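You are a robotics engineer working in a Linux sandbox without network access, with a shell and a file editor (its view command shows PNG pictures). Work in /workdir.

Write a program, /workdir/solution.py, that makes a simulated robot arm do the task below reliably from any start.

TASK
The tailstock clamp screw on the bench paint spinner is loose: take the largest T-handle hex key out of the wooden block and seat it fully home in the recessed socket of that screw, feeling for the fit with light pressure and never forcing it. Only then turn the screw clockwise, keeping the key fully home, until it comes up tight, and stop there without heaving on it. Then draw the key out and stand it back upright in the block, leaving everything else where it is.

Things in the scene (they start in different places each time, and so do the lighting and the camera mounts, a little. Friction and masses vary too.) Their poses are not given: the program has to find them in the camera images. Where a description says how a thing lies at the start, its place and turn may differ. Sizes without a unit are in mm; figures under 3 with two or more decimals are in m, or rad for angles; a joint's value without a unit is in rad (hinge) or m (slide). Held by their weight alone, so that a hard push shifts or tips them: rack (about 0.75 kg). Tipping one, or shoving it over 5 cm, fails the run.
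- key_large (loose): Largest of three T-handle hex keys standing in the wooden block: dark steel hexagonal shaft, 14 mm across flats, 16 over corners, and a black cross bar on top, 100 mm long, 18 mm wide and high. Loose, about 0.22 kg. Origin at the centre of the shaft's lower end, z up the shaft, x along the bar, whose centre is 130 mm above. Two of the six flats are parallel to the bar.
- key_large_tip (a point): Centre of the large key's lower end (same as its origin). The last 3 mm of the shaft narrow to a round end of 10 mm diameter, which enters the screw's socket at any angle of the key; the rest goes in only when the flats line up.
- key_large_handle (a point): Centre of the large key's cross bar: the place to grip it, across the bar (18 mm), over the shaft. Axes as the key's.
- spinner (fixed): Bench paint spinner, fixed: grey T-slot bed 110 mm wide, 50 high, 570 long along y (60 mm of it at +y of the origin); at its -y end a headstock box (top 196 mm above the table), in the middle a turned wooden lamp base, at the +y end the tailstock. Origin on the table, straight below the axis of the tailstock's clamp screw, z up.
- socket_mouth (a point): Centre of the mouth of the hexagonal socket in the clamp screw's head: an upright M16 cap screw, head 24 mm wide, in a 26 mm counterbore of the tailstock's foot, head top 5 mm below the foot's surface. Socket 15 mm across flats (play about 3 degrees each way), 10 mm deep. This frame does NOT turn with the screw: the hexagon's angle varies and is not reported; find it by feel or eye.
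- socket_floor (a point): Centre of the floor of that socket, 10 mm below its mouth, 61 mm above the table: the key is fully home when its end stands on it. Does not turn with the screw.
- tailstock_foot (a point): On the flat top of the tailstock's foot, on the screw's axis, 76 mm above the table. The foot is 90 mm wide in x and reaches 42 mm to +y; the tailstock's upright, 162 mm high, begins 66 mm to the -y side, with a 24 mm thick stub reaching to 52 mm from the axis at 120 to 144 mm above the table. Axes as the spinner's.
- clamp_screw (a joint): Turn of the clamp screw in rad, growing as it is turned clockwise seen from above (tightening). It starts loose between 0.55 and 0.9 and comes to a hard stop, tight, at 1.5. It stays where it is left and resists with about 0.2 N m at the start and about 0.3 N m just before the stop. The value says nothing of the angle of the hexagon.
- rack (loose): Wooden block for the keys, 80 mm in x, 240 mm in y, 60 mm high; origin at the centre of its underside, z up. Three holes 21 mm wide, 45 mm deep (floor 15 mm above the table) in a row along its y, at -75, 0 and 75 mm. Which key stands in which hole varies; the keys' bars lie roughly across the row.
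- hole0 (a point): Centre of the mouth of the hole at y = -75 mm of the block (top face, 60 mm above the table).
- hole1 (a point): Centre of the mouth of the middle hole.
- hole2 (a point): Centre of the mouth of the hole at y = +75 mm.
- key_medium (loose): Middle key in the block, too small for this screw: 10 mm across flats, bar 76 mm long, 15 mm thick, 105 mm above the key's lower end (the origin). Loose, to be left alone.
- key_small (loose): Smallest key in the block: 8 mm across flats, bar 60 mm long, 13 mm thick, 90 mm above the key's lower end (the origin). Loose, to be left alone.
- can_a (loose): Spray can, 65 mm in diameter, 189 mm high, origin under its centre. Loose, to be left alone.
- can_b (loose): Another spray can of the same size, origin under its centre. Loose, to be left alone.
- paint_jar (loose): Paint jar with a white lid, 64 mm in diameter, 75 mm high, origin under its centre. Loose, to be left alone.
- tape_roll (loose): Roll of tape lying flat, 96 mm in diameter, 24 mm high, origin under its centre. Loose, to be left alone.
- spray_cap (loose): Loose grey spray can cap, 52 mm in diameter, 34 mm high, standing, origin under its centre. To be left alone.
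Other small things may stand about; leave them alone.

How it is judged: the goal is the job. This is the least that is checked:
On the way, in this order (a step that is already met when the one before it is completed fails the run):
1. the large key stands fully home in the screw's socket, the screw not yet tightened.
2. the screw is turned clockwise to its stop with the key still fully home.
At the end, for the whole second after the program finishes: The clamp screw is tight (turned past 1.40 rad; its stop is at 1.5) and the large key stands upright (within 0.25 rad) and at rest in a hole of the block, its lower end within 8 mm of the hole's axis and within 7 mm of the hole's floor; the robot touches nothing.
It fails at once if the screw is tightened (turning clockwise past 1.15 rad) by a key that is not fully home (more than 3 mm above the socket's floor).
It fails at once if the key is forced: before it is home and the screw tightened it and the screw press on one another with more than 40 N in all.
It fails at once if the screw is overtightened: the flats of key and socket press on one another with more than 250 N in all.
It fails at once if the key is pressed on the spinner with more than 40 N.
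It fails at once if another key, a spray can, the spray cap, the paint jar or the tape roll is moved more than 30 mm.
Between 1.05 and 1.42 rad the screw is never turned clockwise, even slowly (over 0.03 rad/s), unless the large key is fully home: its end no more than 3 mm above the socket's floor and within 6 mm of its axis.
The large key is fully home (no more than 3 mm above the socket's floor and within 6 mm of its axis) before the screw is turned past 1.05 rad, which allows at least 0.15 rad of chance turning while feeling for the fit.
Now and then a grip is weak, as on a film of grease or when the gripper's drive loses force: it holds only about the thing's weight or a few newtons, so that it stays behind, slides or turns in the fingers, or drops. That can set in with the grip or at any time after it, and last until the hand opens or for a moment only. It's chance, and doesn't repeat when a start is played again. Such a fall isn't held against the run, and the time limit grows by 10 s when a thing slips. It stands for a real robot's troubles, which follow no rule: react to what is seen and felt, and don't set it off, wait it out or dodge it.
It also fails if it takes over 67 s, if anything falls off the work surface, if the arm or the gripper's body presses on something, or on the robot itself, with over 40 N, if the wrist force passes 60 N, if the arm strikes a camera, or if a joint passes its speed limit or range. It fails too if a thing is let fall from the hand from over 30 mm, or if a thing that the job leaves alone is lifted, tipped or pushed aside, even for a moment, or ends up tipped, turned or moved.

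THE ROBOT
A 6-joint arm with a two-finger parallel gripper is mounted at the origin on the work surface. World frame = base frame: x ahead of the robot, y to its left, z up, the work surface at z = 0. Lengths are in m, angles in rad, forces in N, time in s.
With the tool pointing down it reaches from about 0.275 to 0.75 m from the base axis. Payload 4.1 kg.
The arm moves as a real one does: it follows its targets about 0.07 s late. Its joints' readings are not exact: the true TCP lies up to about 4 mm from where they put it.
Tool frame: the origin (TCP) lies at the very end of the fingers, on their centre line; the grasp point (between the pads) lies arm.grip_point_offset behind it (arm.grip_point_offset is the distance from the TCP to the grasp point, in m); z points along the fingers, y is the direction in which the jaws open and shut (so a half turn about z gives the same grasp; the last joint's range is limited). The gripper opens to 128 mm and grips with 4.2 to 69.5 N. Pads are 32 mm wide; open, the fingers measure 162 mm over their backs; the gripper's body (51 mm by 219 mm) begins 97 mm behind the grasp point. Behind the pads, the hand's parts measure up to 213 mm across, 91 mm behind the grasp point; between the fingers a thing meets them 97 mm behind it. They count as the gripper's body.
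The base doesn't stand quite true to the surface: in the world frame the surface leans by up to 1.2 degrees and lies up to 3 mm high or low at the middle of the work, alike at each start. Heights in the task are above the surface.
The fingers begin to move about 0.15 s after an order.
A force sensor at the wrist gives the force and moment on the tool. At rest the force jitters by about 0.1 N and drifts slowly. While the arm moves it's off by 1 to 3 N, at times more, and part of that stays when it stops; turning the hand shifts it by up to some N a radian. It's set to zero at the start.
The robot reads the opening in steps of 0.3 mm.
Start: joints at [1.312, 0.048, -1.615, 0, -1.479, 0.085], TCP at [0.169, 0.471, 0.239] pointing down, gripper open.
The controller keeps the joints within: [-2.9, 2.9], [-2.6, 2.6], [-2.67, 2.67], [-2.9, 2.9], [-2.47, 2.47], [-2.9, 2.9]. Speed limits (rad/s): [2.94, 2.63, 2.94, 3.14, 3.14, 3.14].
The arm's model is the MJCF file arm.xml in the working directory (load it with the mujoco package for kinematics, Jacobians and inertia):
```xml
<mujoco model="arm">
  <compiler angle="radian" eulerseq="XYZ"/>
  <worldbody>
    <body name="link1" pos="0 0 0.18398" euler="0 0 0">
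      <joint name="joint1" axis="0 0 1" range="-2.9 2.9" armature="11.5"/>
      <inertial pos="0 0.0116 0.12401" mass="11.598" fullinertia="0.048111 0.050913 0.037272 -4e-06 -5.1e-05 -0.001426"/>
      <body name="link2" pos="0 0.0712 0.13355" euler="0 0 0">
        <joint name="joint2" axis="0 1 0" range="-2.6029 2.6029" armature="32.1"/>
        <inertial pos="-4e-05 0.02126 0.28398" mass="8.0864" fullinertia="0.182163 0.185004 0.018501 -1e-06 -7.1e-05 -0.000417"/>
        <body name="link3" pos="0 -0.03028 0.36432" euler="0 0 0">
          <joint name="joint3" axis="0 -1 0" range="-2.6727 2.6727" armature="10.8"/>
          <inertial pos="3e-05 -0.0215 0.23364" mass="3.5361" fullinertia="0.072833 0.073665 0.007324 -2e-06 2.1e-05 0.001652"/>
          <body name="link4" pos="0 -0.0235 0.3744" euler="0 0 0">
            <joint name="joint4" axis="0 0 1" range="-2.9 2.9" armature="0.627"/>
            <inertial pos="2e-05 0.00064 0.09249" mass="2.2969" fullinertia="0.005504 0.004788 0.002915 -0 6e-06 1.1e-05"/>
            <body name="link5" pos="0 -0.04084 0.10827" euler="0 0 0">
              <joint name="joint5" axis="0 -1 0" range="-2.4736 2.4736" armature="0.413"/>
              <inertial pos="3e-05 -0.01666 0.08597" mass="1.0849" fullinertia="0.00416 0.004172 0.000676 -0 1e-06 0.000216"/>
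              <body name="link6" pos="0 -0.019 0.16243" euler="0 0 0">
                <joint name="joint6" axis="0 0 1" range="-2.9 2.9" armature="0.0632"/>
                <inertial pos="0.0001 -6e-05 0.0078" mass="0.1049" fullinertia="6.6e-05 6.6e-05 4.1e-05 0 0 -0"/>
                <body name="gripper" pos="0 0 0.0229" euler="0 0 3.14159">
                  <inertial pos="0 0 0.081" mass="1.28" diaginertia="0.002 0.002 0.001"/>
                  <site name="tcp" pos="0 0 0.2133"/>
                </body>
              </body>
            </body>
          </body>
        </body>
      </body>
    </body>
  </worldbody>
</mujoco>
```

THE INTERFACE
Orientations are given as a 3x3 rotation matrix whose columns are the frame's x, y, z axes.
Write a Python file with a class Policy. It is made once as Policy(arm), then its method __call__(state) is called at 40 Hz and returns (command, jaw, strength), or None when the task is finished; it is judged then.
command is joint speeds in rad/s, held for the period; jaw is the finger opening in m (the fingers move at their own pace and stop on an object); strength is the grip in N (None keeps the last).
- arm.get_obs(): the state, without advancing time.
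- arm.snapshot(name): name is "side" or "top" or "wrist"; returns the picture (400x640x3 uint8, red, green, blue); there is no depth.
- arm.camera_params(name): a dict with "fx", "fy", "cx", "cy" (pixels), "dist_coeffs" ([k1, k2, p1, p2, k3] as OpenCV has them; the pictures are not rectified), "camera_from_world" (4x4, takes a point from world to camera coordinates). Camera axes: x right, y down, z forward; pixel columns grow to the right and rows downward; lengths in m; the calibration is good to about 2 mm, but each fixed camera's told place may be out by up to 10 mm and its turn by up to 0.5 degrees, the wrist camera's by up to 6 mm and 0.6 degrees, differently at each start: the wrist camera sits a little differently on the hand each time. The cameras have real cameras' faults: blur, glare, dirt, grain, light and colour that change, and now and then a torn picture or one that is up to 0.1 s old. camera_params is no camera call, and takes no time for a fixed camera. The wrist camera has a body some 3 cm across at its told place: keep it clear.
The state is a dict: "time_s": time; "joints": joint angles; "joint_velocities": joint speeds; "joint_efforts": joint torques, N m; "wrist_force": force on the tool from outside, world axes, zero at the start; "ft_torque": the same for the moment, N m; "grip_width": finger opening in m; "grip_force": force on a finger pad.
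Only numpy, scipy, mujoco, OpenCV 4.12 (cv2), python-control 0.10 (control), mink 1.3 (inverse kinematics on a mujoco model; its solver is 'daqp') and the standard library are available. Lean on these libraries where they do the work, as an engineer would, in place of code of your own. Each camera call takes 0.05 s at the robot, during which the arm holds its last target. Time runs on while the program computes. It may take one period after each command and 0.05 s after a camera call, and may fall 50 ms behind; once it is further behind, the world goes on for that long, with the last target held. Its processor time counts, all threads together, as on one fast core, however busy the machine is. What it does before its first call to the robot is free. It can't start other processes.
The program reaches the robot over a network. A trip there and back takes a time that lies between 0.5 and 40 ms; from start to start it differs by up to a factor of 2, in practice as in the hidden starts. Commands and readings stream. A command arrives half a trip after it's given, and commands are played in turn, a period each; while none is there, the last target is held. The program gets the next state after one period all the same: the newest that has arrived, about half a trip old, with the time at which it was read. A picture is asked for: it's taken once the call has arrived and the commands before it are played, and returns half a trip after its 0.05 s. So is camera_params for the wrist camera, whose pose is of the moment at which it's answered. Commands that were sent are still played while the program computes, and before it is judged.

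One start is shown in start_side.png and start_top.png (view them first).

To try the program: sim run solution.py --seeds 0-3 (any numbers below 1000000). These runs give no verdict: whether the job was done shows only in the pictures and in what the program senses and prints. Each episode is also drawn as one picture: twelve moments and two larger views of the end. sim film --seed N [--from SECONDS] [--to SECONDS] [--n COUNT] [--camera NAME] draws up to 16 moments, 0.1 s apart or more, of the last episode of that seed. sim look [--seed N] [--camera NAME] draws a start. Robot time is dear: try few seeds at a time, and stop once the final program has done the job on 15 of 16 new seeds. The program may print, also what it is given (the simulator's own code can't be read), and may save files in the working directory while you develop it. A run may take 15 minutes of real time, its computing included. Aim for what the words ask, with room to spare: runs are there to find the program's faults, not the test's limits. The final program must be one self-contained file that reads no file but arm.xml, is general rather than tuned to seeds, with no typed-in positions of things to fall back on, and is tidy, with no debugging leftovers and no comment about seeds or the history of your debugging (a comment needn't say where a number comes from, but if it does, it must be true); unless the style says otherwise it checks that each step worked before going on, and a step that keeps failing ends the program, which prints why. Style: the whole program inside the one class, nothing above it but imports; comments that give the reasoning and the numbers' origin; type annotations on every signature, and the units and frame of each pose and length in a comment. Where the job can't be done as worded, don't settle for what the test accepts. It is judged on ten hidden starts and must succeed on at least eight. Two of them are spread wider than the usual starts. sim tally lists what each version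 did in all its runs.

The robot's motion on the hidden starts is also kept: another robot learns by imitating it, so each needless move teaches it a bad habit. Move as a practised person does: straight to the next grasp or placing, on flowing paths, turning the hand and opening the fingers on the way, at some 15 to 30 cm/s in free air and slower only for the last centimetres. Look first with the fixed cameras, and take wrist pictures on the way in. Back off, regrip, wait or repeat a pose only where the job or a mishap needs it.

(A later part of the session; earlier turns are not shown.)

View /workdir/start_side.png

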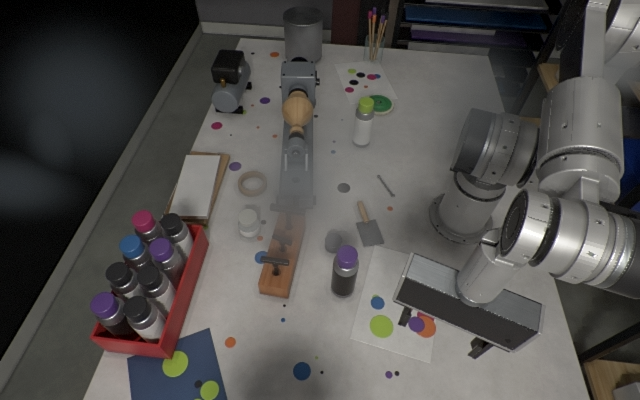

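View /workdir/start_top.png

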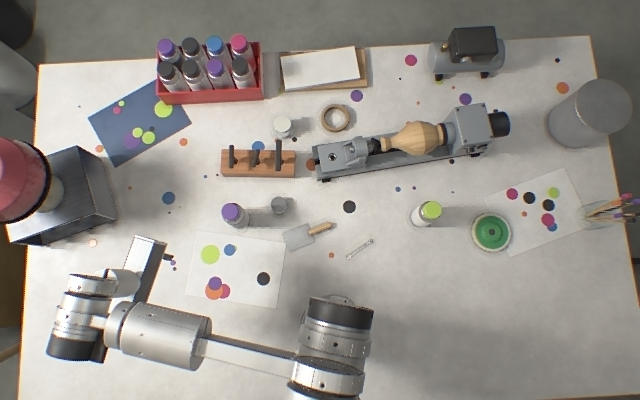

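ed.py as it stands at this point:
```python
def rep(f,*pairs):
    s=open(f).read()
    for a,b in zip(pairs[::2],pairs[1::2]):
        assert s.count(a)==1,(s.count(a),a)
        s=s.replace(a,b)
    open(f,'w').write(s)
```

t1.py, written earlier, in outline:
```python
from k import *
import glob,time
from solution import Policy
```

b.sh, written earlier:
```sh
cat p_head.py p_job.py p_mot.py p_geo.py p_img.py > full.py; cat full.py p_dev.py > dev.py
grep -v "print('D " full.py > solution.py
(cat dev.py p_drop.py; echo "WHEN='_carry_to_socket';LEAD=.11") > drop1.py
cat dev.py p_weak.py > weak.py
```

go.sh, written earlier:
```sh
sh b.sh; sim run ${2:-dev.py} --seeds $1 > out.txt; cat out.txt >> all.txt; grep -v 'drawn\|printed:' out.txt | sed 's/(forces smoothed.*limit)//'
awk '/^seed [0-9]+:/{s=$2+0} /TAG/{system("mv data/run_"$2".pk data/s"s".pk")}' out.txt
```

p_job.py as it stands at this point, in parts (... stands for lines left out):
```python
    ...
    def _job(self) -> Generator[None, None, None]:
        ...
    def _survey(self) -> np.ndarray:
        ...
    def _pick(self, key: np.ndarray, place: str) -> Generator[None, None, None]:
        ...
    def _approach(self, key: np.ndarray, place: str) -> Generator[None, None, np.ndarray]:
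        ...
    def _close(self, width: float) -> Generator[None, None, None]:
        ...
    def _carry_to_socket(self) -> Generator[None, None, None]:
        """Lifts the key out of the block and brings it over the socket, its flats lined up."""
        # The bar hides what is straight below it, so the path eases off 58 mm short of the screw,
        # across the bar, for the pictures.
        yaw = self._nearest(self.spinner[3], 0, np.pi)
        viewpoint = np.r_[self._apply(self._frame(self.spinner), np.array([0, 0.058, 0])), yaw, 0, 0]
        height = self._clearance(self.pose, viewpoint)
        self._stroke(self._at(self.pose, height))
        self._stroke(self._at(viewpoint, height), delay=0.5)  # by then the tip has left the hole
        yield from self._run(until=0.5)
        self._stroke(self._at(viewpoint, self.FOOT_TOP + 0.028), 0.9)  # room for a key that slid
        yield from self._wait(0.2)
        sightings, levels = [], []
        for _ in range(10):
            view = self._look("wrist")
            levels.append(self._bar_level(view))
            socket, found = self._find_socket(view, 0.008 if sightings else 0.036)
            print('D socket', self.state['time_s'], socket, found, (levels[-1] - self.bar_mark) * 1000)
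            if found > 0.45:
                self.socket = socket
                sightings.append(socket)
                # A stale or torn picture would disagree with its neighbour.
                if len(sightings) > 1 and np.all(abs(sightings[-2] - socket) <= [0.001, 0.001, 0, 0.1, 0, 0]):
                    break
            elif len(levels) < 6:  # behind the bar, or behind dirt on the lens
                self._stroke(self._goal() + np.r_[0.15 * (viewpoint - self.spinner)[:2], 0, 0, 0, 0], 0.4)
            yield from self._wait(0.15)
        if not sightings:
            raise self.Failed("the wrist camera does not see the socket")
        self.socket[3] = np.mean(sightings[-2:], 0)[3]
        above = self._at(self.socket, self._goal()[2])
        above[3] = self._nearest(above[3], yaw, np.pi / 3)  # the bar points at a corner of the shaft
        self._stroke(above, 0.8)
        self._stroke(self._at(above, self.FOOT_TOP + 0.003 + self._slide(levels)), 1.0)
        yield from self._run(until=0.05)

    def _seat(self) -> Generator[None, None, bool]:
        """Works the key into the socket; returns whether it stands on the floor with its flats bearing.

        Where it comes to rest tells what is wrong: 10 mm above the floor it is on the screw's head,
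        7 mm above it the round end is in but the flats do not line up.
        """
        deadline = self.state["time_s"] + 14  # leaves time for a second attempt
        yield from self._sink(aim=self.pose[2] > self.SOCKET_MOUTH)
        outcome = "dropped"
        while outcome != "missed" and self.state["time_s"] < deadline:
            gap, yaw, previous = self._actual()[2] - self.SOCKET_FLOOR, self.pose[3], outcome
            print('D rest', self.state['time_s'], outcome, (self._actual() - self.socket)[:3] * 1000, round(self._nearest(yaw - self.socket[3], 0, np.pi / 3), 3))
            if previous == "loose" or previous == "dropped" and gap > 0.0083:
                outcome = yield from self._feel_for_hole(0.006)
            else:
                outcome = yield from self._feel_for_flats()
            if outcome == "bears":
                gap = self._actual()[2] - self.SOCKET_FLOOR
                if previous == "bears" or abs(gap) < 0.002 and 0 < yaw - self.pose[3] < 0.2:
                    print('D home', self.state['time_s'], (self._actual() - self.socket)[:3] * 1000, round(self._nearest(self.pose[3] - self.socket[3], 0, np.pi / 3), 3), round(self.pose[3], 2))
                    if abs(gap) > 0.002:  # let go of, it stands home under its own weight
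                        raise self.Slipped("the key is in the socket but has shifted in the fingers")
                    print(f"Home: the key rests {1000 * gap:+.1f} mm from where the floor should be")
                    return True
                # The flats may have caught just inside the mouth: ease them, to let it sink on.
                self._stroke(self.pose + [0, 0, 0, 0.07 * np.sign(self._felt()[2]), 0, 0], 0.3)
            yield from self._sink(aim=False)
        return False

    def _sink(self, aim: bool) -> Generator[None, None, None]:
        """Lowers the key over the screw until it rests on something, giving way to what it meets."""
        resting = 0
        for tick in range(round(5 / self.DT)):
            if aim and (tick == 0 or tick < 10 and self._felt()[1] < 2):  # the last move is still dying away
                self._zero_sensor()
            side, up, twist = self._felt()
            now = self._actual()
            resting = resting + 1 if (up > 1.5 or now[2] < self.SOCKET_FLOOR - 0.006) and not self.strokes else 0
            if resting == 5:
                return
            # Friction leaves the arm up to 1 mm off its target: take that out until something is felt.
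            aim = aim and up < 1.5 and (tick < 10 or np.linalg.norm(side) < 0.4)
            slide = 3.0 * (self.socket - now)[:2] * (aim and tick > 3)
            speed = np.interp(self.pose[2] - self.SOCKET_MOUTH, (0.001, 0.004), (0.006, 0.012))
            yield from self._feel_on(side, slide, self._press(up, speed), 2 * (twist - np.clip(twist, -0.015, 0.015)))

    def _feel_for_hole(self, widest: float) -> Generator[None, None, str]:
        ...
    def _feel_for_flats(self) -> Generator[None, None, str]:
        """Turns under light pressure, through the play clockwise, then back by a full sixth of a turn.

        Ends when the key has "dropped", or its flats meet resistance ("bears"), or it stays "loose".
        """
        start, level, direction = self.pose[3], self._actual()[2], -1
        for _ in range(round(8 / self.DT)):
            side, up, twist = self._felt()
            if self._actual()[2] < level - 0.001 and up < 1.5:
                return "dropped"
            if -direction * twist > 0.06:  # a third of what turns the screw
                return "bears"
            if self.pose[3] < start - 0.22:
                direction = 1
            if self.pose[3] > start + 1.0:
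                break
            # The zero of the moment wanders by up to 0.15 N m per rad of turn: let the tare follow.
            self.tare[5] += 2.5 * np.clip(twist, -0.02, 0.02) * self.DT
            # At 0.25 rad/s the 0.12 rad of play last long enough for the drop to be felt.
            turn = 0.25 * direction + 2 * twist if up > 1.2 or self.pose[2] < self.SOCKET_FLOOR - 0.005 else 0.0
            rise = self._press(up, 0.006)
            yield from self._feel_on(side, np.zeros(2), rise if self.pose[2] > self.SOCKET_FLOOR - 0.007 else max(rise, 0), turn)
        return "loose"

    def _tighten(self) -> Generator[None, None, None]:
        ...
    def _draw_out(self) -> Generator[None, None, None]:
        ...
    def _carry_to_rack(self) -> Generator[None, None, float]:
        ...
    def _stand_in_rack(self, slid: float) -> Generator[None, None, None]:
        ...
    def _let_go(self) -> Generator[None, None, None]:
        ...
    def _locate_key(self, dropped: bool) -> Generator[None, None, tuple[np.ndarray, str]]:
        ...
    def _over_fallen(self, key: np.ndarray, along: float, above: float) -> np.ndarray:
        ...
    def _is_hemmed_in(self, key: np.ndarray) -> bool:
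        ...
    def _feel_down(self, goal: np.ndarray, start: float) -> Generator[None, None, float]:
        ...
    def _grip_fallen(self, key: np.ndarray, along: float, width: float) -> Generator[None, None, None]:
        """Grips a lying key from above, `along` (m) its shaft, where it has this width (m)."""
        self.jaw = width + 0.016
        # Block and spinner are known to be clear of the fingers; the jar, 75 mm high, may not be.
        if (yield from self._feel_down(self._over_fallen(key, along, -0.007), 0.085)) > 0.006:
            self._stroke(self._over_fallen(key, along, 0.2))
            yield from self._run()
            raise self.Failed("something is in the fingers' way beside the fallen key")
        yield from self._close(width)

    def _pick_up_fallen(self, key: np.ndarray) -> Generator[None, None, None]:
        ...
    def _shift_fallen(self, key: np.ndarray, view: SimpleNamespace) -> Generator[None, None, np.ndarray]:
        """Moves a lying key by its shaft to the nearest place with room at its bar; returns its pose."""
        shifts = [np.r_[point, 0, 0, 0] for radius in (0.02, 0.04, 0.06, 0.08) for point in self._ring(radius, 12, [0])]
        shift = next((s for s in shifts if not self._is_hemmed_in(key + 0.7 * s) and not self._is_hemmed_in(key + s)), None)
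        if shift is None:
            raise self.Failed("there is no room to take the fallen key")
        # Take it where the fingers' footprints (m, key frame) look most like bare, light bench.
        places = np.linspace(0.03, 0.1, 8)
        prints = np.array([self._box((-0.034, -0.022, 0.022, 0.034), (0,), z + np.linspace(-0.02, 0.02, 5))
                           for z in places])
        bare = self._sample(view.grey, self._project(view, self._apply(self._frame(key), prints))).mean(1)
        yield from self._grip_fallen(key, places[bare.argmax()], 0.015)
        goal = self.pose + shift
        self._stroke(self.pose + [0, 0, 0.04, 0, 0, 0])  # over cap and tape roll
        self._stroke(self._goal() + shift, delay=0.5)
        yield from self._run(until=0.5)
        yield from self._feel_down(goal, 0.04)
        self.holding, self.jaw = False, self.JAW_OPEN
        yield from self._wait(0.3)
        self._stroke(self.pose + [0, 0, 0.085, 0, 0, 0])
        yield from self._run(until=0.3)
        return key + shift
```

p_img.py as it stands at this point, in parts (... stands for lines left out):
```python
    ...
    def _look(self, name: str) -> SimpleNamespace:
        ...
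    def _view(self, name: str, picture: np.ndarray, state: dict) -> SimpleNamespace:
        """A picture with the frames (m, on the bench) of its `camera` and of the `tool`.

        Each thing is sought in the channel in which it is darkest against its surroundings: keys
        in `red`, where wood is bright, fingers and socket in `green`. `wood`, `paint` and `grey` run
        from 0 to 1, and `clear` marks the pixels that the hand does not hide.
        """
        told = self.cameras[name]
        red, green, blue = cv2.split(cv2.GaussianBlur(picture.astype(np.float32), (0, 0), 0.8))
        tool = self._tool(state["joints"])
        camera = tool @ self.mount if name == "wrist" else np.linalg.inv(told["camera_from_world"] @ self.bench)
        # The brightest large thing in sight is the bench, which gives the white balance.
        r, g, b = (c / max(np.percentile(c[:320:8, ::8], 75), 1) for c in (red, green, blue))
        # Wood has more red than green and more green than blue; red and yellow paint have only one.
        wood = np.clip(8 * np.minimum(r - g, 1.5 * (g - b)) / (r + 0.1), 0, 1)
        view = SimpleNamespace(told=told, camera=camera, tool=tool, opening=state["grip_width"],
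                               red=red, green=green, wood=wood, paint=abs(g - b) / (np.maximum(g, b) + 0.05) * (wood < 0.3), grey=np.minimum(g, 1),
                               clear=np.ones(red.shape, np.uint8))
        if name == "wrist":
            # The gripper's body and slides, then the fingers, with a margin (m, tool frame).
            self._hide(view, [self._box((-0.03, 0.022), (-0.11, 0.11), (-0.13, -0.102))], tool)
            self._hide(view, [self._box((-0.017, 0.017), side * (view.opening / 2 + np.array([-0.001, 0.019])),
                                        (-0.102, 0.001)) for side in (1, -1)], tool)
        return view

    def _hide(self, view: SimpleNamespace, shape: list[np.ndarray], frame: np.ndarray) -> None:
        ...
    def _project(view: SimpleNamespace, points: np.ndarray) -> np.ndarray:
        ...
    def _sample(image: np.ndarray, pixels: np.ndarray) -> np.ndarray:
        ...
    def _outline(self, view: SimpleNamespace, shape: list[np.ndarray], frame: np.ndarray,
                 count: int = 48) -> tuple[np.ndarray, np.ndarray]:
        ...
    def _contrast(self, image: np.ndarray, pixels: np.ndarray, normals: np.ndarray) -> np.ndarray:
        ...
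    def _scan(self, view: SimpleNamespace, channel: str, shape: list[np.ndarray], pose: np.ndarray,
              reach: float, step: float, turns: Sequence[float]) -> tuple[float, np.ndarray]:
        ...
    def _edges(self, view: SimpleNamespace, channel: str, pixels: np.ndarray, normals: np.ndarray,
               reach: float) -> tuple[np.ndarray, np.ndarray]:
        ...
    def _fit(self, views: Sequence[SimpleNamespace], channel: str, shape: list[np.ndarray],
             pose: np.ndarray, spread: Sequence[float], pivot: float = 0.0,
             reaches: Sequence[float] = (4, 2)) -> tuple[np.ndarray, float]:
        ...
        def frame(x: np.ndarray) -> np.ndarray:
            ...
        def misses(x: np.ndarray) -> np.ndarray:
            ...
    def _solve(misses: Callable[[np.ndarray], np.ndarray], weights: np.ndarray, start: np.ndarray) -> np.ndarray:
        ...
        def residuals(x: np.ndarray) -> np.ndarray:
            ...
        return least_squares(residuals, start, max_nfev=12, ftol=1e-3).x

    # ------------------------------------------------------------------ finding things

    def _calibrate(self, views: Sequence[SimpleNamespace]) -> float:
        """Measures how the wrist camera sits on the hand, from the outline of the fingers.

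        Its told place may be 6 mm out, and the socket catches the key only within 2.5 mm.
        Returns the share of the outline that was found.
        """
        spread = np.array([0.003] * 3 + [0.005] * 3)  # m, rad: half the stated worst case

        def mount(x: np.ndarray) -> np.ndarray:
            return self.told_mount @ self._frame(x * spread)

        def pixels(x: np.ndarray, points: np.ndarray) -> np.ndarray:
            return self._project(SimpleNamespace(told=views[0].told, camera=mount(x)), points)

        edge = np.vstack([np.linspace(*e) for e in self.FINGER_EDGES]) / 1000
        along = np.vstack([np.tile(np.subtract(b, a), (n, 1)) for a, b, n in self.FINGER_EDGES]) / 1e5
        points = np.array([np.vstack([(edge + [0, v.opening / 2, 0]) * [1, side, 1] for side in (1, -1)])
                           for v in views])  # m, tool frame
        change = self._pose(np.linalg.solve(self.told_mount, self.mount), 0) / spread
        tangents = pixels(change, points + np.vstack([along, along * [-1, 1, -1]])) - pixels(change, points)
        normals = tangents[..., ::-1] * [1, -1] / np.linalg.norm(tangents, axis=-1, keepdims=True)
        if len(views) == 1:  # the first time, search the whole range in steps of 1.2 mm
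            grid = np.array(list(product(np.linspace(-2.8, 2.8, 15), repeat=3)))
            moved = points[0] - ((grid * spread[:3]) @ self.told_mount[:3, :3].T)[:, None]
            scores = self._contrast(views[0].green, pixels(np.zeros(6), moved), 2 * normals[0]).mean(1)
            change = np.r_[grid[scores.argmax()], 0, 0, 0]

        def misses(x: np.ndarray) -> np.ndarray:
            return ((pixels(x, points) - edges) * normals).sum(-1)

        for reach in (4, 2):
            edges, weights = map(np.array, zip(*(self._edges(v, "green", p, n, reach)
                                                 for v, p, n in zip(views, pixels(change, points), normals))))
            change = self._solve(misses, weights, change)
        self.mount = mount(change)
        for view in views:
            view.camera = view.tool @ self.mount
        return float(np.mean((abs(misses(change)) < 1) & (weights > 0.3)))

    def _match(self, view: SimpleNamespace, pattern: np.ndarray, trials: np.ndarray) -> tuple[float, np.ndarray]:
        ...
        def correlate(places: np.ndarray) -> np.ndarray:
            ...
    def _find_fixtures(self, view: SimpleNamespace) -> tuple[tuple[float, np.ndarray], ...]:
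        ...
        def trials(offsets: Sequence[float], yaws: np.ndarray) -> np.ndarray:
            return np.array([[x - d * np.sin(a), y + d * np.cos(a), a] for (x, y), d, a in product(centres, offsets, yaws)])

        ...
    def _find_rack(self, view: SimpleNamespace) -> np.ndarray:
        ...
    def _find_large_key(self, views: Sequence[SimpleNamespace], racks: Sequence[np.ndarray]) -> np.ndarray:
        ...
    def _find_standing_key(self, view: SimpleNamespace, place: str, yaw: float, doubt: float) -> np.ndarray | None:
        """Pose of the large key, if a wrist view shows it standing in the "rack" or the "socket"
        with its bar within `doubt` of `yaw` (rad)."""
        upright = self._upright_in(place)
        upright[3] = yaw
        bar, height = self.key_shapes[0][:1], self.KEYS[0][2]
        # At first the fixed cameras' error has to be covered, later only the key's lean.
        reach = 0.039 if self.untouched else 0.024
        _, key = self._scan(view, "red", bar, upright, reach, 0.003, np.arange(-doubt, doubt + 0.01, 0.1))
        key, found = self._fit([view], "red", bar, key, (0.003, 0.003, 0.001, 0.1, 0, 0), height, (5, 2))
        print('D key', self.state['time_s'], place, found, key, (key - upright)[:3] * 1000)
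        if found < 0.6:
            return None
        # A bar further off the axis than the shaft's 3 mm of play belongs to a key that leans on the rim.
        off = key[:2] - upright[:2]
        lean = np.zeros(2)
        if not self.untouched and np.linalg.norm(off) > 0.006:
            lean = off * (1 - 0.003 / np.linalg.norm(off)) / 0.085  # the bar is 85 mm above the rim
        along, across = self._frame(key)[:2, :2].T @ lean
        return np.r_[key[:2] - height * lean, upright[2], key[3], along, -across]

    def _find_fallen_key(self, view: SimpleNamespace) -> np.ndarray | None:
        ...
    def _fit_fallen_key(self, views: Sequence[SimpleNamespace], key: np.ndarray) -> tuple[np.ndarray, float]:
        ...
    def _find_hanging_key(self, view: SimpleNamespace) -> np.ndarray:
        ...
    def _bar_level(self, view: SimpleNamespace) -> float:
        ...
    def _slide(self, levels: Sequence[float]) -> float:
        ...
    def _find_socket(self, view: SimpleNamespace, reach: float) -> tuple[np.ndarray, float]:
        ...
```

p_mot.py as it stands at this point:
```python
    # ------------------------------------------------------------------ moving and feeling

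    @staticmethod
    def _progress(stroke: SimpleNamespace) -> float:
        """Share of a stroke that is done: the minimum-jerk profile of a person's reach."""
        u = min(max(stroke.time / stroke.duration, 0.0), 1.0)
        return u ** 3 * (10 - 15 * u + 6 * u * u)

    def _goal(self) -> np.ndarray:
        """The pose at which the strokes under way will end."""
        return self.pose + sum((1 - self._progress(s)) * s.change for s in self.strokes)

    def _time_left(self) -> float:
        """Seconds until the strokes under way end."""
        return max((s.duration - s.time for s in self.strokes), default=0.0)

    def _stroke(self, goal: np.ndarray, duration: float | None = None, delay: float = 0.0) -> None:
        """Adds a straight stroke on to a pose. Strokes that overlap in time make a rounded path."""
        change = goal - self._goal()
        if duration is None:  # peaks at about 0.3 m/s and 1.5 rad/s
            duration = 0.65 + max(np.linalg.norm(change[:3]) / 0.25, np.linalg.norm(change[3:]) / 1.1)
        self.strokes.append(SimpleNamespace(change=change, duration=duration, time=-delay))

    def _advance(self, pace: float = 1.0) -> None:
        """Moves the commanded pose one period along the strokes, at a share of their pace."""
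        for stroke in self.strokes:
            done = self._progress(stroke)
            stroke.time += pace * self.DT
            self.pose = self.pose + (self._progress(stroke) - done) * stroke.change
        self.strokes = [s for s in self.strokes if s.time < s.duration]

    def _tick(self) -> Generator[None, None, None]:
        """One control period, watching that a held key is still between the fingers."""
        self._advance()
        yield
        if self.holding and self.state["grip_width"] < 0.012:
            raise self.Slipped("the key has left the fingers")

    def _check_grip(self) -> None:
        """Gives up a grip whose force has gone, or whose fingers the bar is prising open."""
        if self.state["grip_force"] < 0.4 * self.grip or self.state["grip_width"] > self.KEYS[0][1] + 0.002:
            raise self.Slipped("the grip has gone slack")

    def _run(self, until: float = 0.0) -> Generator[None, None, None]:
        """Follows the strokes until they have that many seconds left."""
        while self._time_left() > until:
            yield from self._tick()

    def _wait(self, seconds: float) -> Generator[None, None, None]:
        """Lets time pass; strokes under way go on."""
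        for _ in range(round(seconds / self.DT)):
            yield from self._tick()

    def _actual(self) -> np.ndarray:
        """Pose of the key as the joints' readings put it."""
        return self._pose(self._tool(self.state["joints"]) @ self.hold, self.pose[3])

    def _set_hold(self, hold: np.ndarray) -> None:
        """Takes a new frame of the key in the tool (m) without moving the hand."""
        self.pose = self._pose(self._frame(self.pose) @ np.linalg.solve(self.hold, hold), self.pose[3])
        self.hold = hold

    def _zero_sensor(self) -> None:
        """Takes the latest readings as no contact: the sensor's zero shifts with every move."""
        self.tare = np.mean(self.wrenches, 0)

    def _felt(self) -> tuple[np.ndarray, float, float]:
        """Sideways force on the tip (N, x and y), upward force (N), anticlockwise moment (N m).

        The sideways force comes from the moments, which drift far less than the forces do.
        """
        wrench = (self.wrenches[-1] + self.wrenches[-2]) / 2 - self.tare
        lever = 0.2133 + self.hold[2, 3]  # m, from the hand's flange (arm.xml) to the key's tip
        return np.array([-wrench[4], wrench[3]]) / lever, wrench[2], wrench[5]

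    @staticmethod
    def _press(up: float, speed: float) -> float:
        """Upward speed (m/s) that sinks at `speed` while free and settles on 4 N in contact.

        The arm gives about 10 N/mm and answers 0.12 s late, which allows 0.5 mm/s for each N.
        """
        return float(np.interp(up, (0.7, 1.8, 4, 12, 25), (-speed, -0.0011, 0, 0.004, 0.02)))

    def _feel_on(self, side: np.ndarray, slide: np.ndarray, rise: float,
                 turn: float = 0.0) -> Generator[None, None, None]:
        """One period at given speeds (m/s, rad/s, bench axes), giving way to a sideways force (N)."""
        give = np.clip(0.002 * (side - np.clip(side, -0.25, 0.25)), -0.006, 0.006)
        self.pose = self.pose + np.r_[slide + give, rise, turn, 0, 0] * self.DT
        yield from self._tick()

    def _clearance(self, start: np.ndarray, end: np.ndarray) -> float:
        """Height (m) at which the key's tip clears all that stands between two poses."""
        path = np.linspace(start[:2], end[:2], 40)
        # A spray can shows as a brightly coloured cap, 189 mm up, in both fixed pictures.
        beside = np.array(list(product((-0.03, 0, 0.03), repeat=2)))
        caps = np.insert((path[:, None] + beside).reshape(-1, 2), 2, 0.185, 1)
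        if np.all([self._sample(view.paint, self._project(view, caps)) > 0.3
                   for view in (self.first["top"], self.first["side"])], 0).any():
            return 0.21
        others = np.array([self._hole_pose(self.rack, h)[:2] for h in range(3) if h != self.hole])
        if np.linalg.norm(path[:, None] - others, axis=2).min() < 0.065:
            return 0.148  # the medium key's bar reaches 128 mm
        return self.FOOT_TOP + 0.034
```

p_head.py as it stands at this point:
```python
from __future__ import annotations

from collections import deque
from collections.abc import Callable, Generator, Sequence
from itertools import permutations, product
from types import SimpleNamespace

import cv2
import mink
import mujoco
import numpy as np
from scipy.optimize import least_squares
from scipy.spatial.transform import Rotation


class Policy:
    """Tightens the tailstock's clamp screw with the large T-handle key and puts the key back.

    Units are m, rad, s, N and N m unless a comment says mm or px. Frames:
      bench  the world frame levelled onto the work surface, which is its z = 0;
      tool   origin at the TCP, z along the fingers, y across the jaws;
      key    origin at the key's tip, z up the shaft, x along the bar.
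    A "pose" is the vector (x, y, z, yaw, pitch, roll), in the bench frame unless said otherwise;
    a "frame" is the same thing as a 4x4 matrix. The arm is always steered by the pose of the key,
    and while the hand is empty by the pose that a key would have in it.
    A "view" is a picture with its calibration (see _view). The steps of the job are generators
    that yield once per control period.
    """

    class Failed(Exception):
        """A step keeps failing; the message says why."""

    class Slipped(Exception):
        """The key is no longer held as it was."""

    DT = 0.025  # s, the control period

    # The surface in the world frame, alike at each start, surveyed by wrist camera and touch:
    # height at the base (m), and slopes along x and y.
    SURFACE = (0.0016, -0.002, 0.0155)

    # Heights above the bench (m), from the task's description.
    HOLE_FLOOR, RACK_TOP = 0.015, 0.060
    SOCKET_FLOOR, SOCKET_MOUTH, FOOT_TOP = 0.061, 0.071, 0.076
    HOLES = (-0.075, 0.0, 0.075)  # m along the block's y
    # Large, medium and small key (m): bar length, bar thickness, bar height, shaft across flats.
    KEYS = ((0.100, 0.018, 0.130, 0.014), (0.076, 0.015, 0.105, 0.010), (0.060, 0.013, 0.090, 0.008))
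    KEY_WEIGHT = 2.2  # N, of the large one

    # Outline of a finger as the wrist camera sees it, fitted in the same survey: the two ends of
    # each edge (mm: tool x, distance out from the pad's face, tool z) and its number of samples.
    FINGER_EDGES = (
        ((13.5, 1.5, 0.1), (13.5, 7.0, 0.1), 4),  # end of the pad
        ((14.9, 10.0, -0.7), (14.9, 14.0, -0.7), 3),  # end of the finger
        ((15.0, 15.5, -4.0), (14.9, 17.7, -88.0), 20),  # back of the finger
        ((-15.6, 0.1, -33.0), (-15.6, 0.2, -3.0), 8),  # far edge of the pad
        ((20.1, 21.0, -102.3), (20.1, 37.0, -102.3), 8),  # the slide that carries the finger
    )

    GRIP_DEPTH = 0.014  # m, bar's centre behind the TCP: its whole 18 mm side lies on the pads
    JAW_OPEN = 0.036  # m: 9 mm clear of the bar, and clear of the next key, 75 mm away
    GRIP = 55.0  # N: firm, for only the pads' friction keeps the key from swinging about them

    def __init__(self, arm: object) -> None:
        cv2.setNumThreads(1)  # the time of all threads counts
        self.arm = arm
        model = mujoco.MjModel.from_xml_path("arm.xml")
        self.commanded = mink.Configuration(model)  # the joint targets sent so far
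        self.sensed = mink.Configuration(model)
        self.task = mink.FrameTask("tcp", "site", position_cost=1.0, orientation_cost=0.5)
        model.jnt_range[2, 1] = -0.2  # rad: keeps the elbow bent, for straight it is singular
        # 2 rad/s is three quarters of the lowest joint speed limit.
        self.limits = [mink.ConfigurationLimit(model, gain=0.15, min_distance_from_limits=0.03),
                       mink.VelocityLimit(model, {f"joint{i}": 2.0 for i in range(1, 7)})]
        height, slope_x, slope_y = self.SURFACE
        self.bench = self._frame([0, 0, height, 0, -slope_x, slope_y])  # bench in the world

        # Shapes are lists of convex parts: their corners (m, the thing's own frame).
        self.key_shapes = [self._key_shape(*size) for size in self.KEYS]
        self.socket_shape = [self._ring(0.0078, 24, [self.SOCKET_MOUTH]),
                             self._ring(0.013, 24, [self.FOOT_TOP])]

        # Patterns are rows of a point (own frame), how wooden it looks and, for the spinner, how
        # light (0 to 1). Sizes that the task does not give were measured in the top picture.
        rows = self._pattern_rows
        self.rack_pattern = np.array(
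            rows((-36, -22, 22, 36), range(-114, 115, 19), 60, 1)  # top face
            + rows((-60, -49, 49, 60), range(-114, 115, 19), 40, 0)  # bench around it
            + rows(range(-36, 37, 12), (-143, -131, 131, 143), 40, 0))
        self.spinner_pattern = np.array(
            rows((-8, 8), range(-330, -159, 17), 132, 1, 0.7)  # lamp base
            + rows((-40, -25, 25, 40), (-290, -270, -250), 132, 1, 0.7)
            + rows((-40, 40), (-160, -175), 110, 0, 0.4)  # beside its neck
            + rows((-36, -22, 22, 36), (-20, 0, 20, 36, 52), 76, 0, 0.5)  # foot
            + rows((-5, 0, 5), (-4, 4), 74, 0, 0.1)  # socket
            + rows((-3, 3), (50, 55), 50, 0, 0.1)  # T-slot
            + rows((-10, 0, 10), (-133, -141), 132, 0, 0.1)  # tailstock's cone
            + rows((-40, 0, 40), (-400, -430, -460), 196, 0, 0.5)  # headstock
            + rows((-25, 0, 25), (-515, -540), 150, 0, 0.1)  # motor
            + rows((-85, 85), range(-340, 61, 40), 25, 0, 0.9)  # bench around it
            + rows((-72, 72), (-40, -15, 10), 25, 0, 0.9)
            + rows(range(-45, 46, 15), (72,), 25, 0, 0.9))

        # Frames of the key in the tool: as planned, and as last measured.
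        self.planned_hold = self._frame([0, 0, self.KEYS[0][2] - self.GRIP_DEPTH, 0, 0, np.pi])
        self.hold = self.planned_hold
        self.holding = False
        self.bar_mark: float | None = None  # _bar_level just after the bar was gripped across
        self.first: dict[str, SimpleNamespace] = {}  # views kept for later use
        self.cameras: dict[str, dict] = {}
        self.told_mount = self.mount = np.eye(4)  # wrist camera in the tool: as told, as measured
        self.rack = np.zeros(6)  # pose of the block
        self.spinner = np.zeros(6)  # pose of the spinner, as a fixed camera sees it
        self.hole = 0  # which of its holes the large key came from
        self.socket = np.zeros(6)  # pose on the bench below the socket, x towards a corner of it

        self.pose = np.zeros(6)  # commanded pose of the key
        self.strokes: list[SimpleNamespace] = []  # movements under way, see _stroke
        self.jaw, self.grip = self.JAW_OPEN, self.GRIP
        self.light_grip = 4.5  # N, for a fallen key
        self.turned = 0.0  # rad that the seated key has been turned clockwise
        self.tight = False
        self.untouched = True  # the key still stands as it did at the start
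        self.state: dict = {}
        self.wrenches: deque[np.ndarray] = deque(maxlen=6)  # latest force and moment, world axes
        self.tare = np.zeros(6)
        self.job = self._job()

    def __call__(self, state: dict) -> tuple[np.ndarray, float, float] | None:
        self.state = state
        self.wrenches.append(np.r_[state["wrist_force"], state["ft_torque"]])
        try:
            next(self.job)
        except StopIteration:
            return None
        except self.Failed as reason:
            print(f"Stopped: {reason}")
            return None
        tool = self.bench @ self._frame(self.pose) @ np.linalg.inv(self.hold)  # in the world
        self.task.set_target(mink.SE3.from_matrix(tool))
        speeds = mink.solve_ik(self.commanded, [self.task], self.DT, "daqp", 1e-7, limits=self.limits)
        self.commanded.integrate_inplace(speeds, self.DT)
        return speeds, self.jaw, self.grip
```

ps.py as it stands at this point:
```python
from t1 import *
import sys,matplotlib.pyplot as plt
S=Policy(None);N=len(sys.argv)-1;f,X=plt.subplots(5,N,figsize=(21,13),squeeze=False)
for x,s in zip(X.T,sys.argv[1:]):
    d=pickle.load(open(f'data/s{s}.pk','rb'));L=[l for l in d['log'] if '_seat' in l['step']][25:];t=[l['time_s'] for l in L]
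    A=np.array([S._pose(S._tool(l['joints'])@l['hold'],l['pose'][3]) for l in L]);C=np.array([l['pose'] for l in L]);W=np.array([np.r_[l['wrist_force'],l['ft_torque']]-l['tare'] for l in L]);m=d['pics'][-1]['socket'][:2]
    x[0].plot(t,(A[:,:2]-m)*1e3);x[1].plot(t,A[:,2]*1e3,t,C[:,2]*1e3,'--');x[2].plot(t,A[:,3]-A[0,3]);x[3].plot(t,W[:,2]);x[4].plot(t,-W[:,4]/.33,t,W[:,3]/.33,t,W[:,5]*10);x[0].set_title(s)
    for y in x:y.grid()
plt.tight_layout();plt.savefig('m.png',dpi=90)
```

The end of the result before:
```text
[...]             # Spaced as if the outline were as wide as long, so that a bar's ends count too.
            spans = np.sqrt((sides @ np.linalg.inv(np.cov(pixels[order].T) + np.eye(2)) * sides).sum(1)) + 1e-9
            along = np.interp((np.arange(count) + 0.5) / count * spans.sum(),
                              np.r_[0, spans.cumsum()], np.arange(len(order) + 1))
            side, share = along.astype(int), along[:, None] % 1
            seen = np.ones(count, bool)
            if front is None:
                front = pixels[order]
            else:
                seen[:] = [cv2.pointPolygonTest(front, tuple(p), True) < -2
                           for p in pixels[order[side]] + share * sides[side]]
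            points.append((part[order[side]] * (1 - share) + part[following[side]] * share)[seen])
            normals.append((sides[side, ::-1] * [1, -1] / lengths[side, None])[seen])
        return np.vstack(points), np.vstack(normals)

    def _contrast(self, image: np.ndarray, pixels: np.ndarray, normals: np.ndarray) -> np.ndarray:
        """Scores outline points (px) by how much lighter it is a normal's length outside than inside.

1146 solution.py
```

```bash
cd /workdir; python - <<'E'
from ed import rep
rep('p_job.py',"""            yield from self._feel_on(side, np.zeros(2), rise if self.pose[2] > self.SOCKET_FLOOR - 0.007 else max(rise, 0), turn)""","""            if self.pose[2] < self.SOCKET_FLOOR - 0.007:  # only sliding fingers get this low: no further
                rise = max(rise, 0.0)
            yield from self._feel_on(side, np.zeros(2), rise, turn)""",
"if not self._is_hemmed_in(key + 0.7 * s) and not self._is_hemmed_in(key + s)), None)","if not any(self._is_hemmed_in(key + k * s) for k in (0.7, 1))), None)",
"""        # Block and spinner are known to be clear of the fingers; the jar, 75 mm high, may not be.""","""        # Loose things may stand close by; the jar, 75 mm high, is the tallest but for the cans.""",
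"gap > 0.0083:","gap > 0.0083:  # m, between those two",
"            speed = np.interp(self.pose[2] - self.SOCKET_MOUTH","            # At 6 mm/s a touch stays under about 11 N, against the 40 N that would force the key.\n            speed = np.interp(self.pose[2] - self.SOCKET_MOUTH",
"            if found > 0.45:","            if found > 0.45:  # a clear view gives 0.6 to 1")
rep('p_img.py',"""        view = SimpleNamespace(told=told, camera=camera, tool=tool, opening=state["grip_width"],
                               red=red, green=green, wood=wood, paint=abs(g - b) / (np.maximum(g, b) + 0.05) * (wood < 0.3), grey=np.minimum(g, 1),
                               clear""","""        paint = abs(g - b) / (np.maximum(g, b) + 0.05) * (wood < 0.3)
        view = SimpleNamespace(told=told, camera=camera, tool=tool, opening=state["grip_width"], red=red, green=green,
                               wood=wood, paint=paint, grey=np.minimum(g, 1), clear""","a] for (x, y), d, a in product(centres","a]\n                             for (x, y), d, a in product(centres","        if found < 0.6:","        if found < 0.6:  # the key gives about 0.9, an empty place under 0.45","catches the key only within 2.5 mm","catches the key within 2.5 mm at best")
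rep('p_mot.py',"/ 0.25, np","/ 0.23, np","# peaks at about 0.3 m/s and 1.5 rad/s","# peaks at about 0.3 m/s and 1.5 rad/s; under 0.65 s the arm would ring")
rep('p_head.py',"""        self.spinner = np.zeros(6)  # pose of the spinner, as a fixed camera sees it
        self.hole = 0  # which of its holes the large key came from
""","""        self.hole = 0  # which of its holes the large key came from
        self.spinner = np.zeros(6)  # pose of the spinner, as a fixed camera sees it
""","[self.SOCKET_MOUTH]),\n                             self._ring(0.013, 24, [self.FOOT_TOP])]","[self.SOCKET_MOUTH]),  # the hexagon, as a circle\n                             self._ring(0.013, 24, [self.FOOT_TOP])]  # the counterbore's rim")
E
cat > p_bad.py <<'E'
_B2=Policy
class Policy(_B2):
    def _survey(s):
        k=super()._survey();s.hole=1 if s.hole!=1 else 0;return s._upright_in('rack')
    def _find_socket(s,v,r):
        p,f=super()._find_socket(v,r);return p+[.003,-.0027,0,.45,0,0],f
E
sh b.sh; cat dev.py p_bad.py > bad.py; sh go.sh 11,12 bad.py | grep -v 'survey\|TAG'; python ps.py 11 12; python - <<'E'
from t1 import *
for s in (9,10,13,14,16):
    d=pickle.load(open(f'data/s{s}.pk','rb'));S=Policy(None);S.cameras=d['cams'];S.mount=d['mount'];S.first={p['n']:S._view(p['n'],p['im'],p['o0']) for p in d['pics'][:3]}
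    print([S._clearance(np.array([x,.45]),np.array([x,.1])) for x in (.2,.25,.3,.35,.4,.45,.5,.55)])
E
```

View /workdir/m.png

```text
seed 11: ran (62.19 s, 0.47 s of it while the program computed)
  peaks : {'wrist_N': 21.9, 'joint_speed': 0.47}
    D key 2.1333 rack 0.375 [0.3894 0.2693 0.0157 0.113  0.     0.    ] [-26.8061  -7.115    0.7348]
    D key 2.4 rack 0.391304347826087 [0.4409 0.278  0.0147 0.3828 0.     0.    ] [24.6529  1.567  -0.2602]
    D key 2.6583 rack 0.39705882352941174 [0.4416 0.278  0.0148 0.3869 0.     0.    ] [25.3652  1.5705 -0.2118]
    D key 2.975 rack 0.22857142857142856 [0.4433 0.275  0.0146 0.2246 0.     0.    ] [27.1082 -1.4281 -0.4093]
    D key 4.325 rack 0.8333333333333334 [0.4144 0.3473 0.0177 0.1984 0.     0.    ] [ 2.3921 -3.7631  2.7406]
    D key 4.5917 rack 0.8888888888888888 [0.4147 0.3474 0.0183 0.1984 0.     0.    ] [ 2.6957 -3.6991  3.3456]
    D hold 5.8 [-0.0009  0.0003  0.1167  0.0001 -0.0014  3.1413] -0.007435654221582034
    D socket 8.7833 [ 0.4339 -0.1745  0.      0.3242  0.      0.    ] 0.75 0.8681937667416993
    D socket 8.9917 [ 0.4336 -0.175   0.      0.7742  0.      0.    ] 0.0 0.3914619163226029
    D socket 9.2 [ 0.4342 -0.1751  0.      0.7742  0.      0.    ] 0.0 0.733110839715171
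    D socket 9.4083 [ 0.4339 -0.176   0.      0.7742  0.      0.    ] 0.0 1.0549178621808395
    D socket 9.6167 [ 0.4335 -0.1759  0.      0.7742  0.      0.    ] 0.0 1.9118346676201774
    D socket 9.825 [ 0.4335 -0.1759  0.      0.354   0.      0.    ] 0.8129496402877698 2.9277583219633385
    D socket 10.0333 [ 0.4335 -0.1759  0.      0.317   0.      0.    ] 0.7569444444444444 3.55963280261541
    D slid 1.1
    D rest 12.2 dropped [-0.0699 -0.5019 70.701 ] 0.0
    D rest 16.2 caught [-3.512  -0.0766 70.7678] -0.001
    D rest 22.175 loose [-4.1919 -0.0073 70.762 ] -0.045
    The key did not go home; putting it back
    D slid -0.6
    D down 31.4333 [ 0.7226  0.6156 -0.131 ]
    D key 32.5333 rack 0.9344262295081968 [0.4136 0.3477 0.0154 0.2463 0.     0.    ] [-1.0405  0.3588  0.4207]
    D hold 33.75 [-0.0006  0.0003  0.1163  0.     -0.0007  3.1413] -6.864448547110524e-05
    D socket 36.7583 [ 0.4339 -0.1747  0.      0.302   0.      0.    ] 0.7703703703703704 -0.27541062096373553
    D socket 36.975 [ 0.4339 -0.1749  0.      0.752   0.      0.    ] 0.0 -0.7535834503405099
    D socket 37.1833 [ 0.4339 -0.1752  0.      0.752   0.      0.    ] 0.0 -0.6712113852342702
    D socket 37.4 [ 0.4373 -0.1728  0.      0.752   0.      0.    ] 0.0 -0.6702838004587959
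    D socket 37.6083 [ 0.4334 -0.1759  0.      0.752   0.      0.    ] 0.0 1.8721196314992994
    D socket 37.825 [ 0.4335 -0.1759  0.      0.3754  0.      0.    ] 0.7785714285714286 2.9094339390599253
    D socket 38.0333 [ 0.4335 -0.1759  0.      0.3447  0.      0.    ] 0.7847222222222222 3.8802607480089564
    D slid -0.3
    D rest 40.1917 dropped [-0.0399 -0.5025 70.7489] 0.0
    D rest 44.4167 caught [-3.2639 -0.6689 70.7251] 0.0
    D rest 50.3917 loose [-3.7665 -0.5589 70.7003] -0.044
    The key did not go home; putting it back
    D slid 0.1
    D down 59.65 [ 0.7026  0.6055 -0.0871]
    D key 60.75 rack 0.9583333333333334 [0.416  0.3483 0.0159 0.2458 0.     0.    ] [1.3176 0.9283 0.9302]
    Stopped: the key does not go home in the socket
seed 12: ran (60.6 s, 0.34 s of it while the program computed)
  peaks : {'wrist_N': 17.29, 'joint_speed': 0.4}
    D key 2.5 rack 0.3611111111111111 [ 0.5355  0.3152  0.0149 -0.1542  0.      0.    ] [-11.5078   1.0902  -0.118 ]
    D key 2.75 rack 0.3333333333333333 [ 0.5355  0.3151  0.0149 -0.1542  0.      0.    ] [-11.5067   0.9899  -0.138 ]
    D key 3.0083 rack 0.20833333333333334 [ 0.5856  0.2734  0.0147 -1.0045  0.      0.    ] [ 38.5956 -40.6956  -0.2538]
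    D key 3.2583 rack 0.19444444444444445 [ 0.5852  0.2728  0.0149 -1.0173  0.      0.    ] [ 38.2141 -41.2586  -0.0775]
    D key 4.6083 rack 0.9722222222222222 [ 0.5278  0.2386  0.0168 -0.257   0.      0.    ] [ 2.2389 -4.563   1.8206]
    D key 4.8583 rack 0.9861111111111112 [ 0.5276  0.2386  0.0166 -0.2569  0.      0.    ] [ 2.1044 -4.5791  1.5836]
    D hold 6.0667 [-0.0007  0.0006  0.1166 -0.0001 -0.001   3.1406] 0.00144252900769212
    D socket 8.4917 [ 0.597  -0.1687  0.      0.2981  0.      0.    ] 0.9583333333333334 -0.5760445055321287
    D socket 8.7 [ 0.5972 -0.1693  0.      0.3183  0.      0.    ] 0.9236111111111112 -2.5286087987701
    D slid -1.6
    D rest 10.825 dropped [-0.1553 -0.3124 70.8914] -0.0
    D rest 15.025 caught [-4.0562 -1.2269 70.8124] 0.002
    D rest 20.975 loose [-4.6167 -0.8452 70.938 ] -0.042
    D rest 23.525 caught [-6.7356 -1.2282 70.934 ] -0.041
    The key did not go home; putting it back
    D slid -2.3
    D down 34.6083 [ 0.8357  0.3706 -0.1706]
    D key 35.7083 rack 0.3392857142857143 [0.5269 0.2363 0.0153 2.729  0.     0.    ] [-0.7591 -2.2658  0.2978]
    D key 35.8583 rack 0.8867924528301887 [0.5305 0.24   0.015  2.7309 0.     0.    ] [2.8818 1.4568 0.042 ]
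    D hold 37.0667 [ 0.0004 -0.0003  0.1162 -0.0001  0.0005 -3.1412] 0.002086654860431309
    D socket 40.4417 [ 0.5973 -0.1689  0.      0.3221  0.      0.    ] 0.8958333333333334 0.007103431899586898
    D socket 40.65 [ 0.5973 -0.1692  0.      0.2984  0.      0.    ] 0.9722222222222222 0.9386605013299264
    D slid 0.5
    D rest 42.75 dropped [-0.2015 -0.4821 70.9504] -0.0
    D rest 44.5 dropped [-3.393   0.5184 68.0641] -0.0
    D rest 49.85 dropped [-2.9572  0.185  61.0314] -0.51
    D home 50.125 [-3.3169  0.2438 61.0856] 0.487 0.8
    Home: the key rests +0.1 mm from where the floor should be
    Tight after 0.70 rad: the moment rose from 0.30 to 0.44 N m
    D slid 0.9
    D down 58.0833 [ 0.7132  0.1414 -0.1379]
    D key 59.1833 rack 1.0 [ 0.5293  0.2387  0.0154 -0.1135  0.      0.    ] [1.649  0.1144 0.3862]
    Done: the screw is tight and the key stands in the block
2 run
[0.11, 0.11, 0.21, 0.11, 0.11, 0.11, 0.11, 0.11]
[0.11, 0.21, 0.21, 0.11, 0.11, 0.11, 0.11, 0.11]
[0.11, 0.11, 0.21, 0.21, 0.11, 0.11, 0.11, 0.11]
[0.11, 0.11, 0.21, 0.21, 0.11, 0.11, 0.11, 0.11]
[0.11, 0.11, 0.21, 0.21, 0.11, 0.11, 0.11, 0.11]
```

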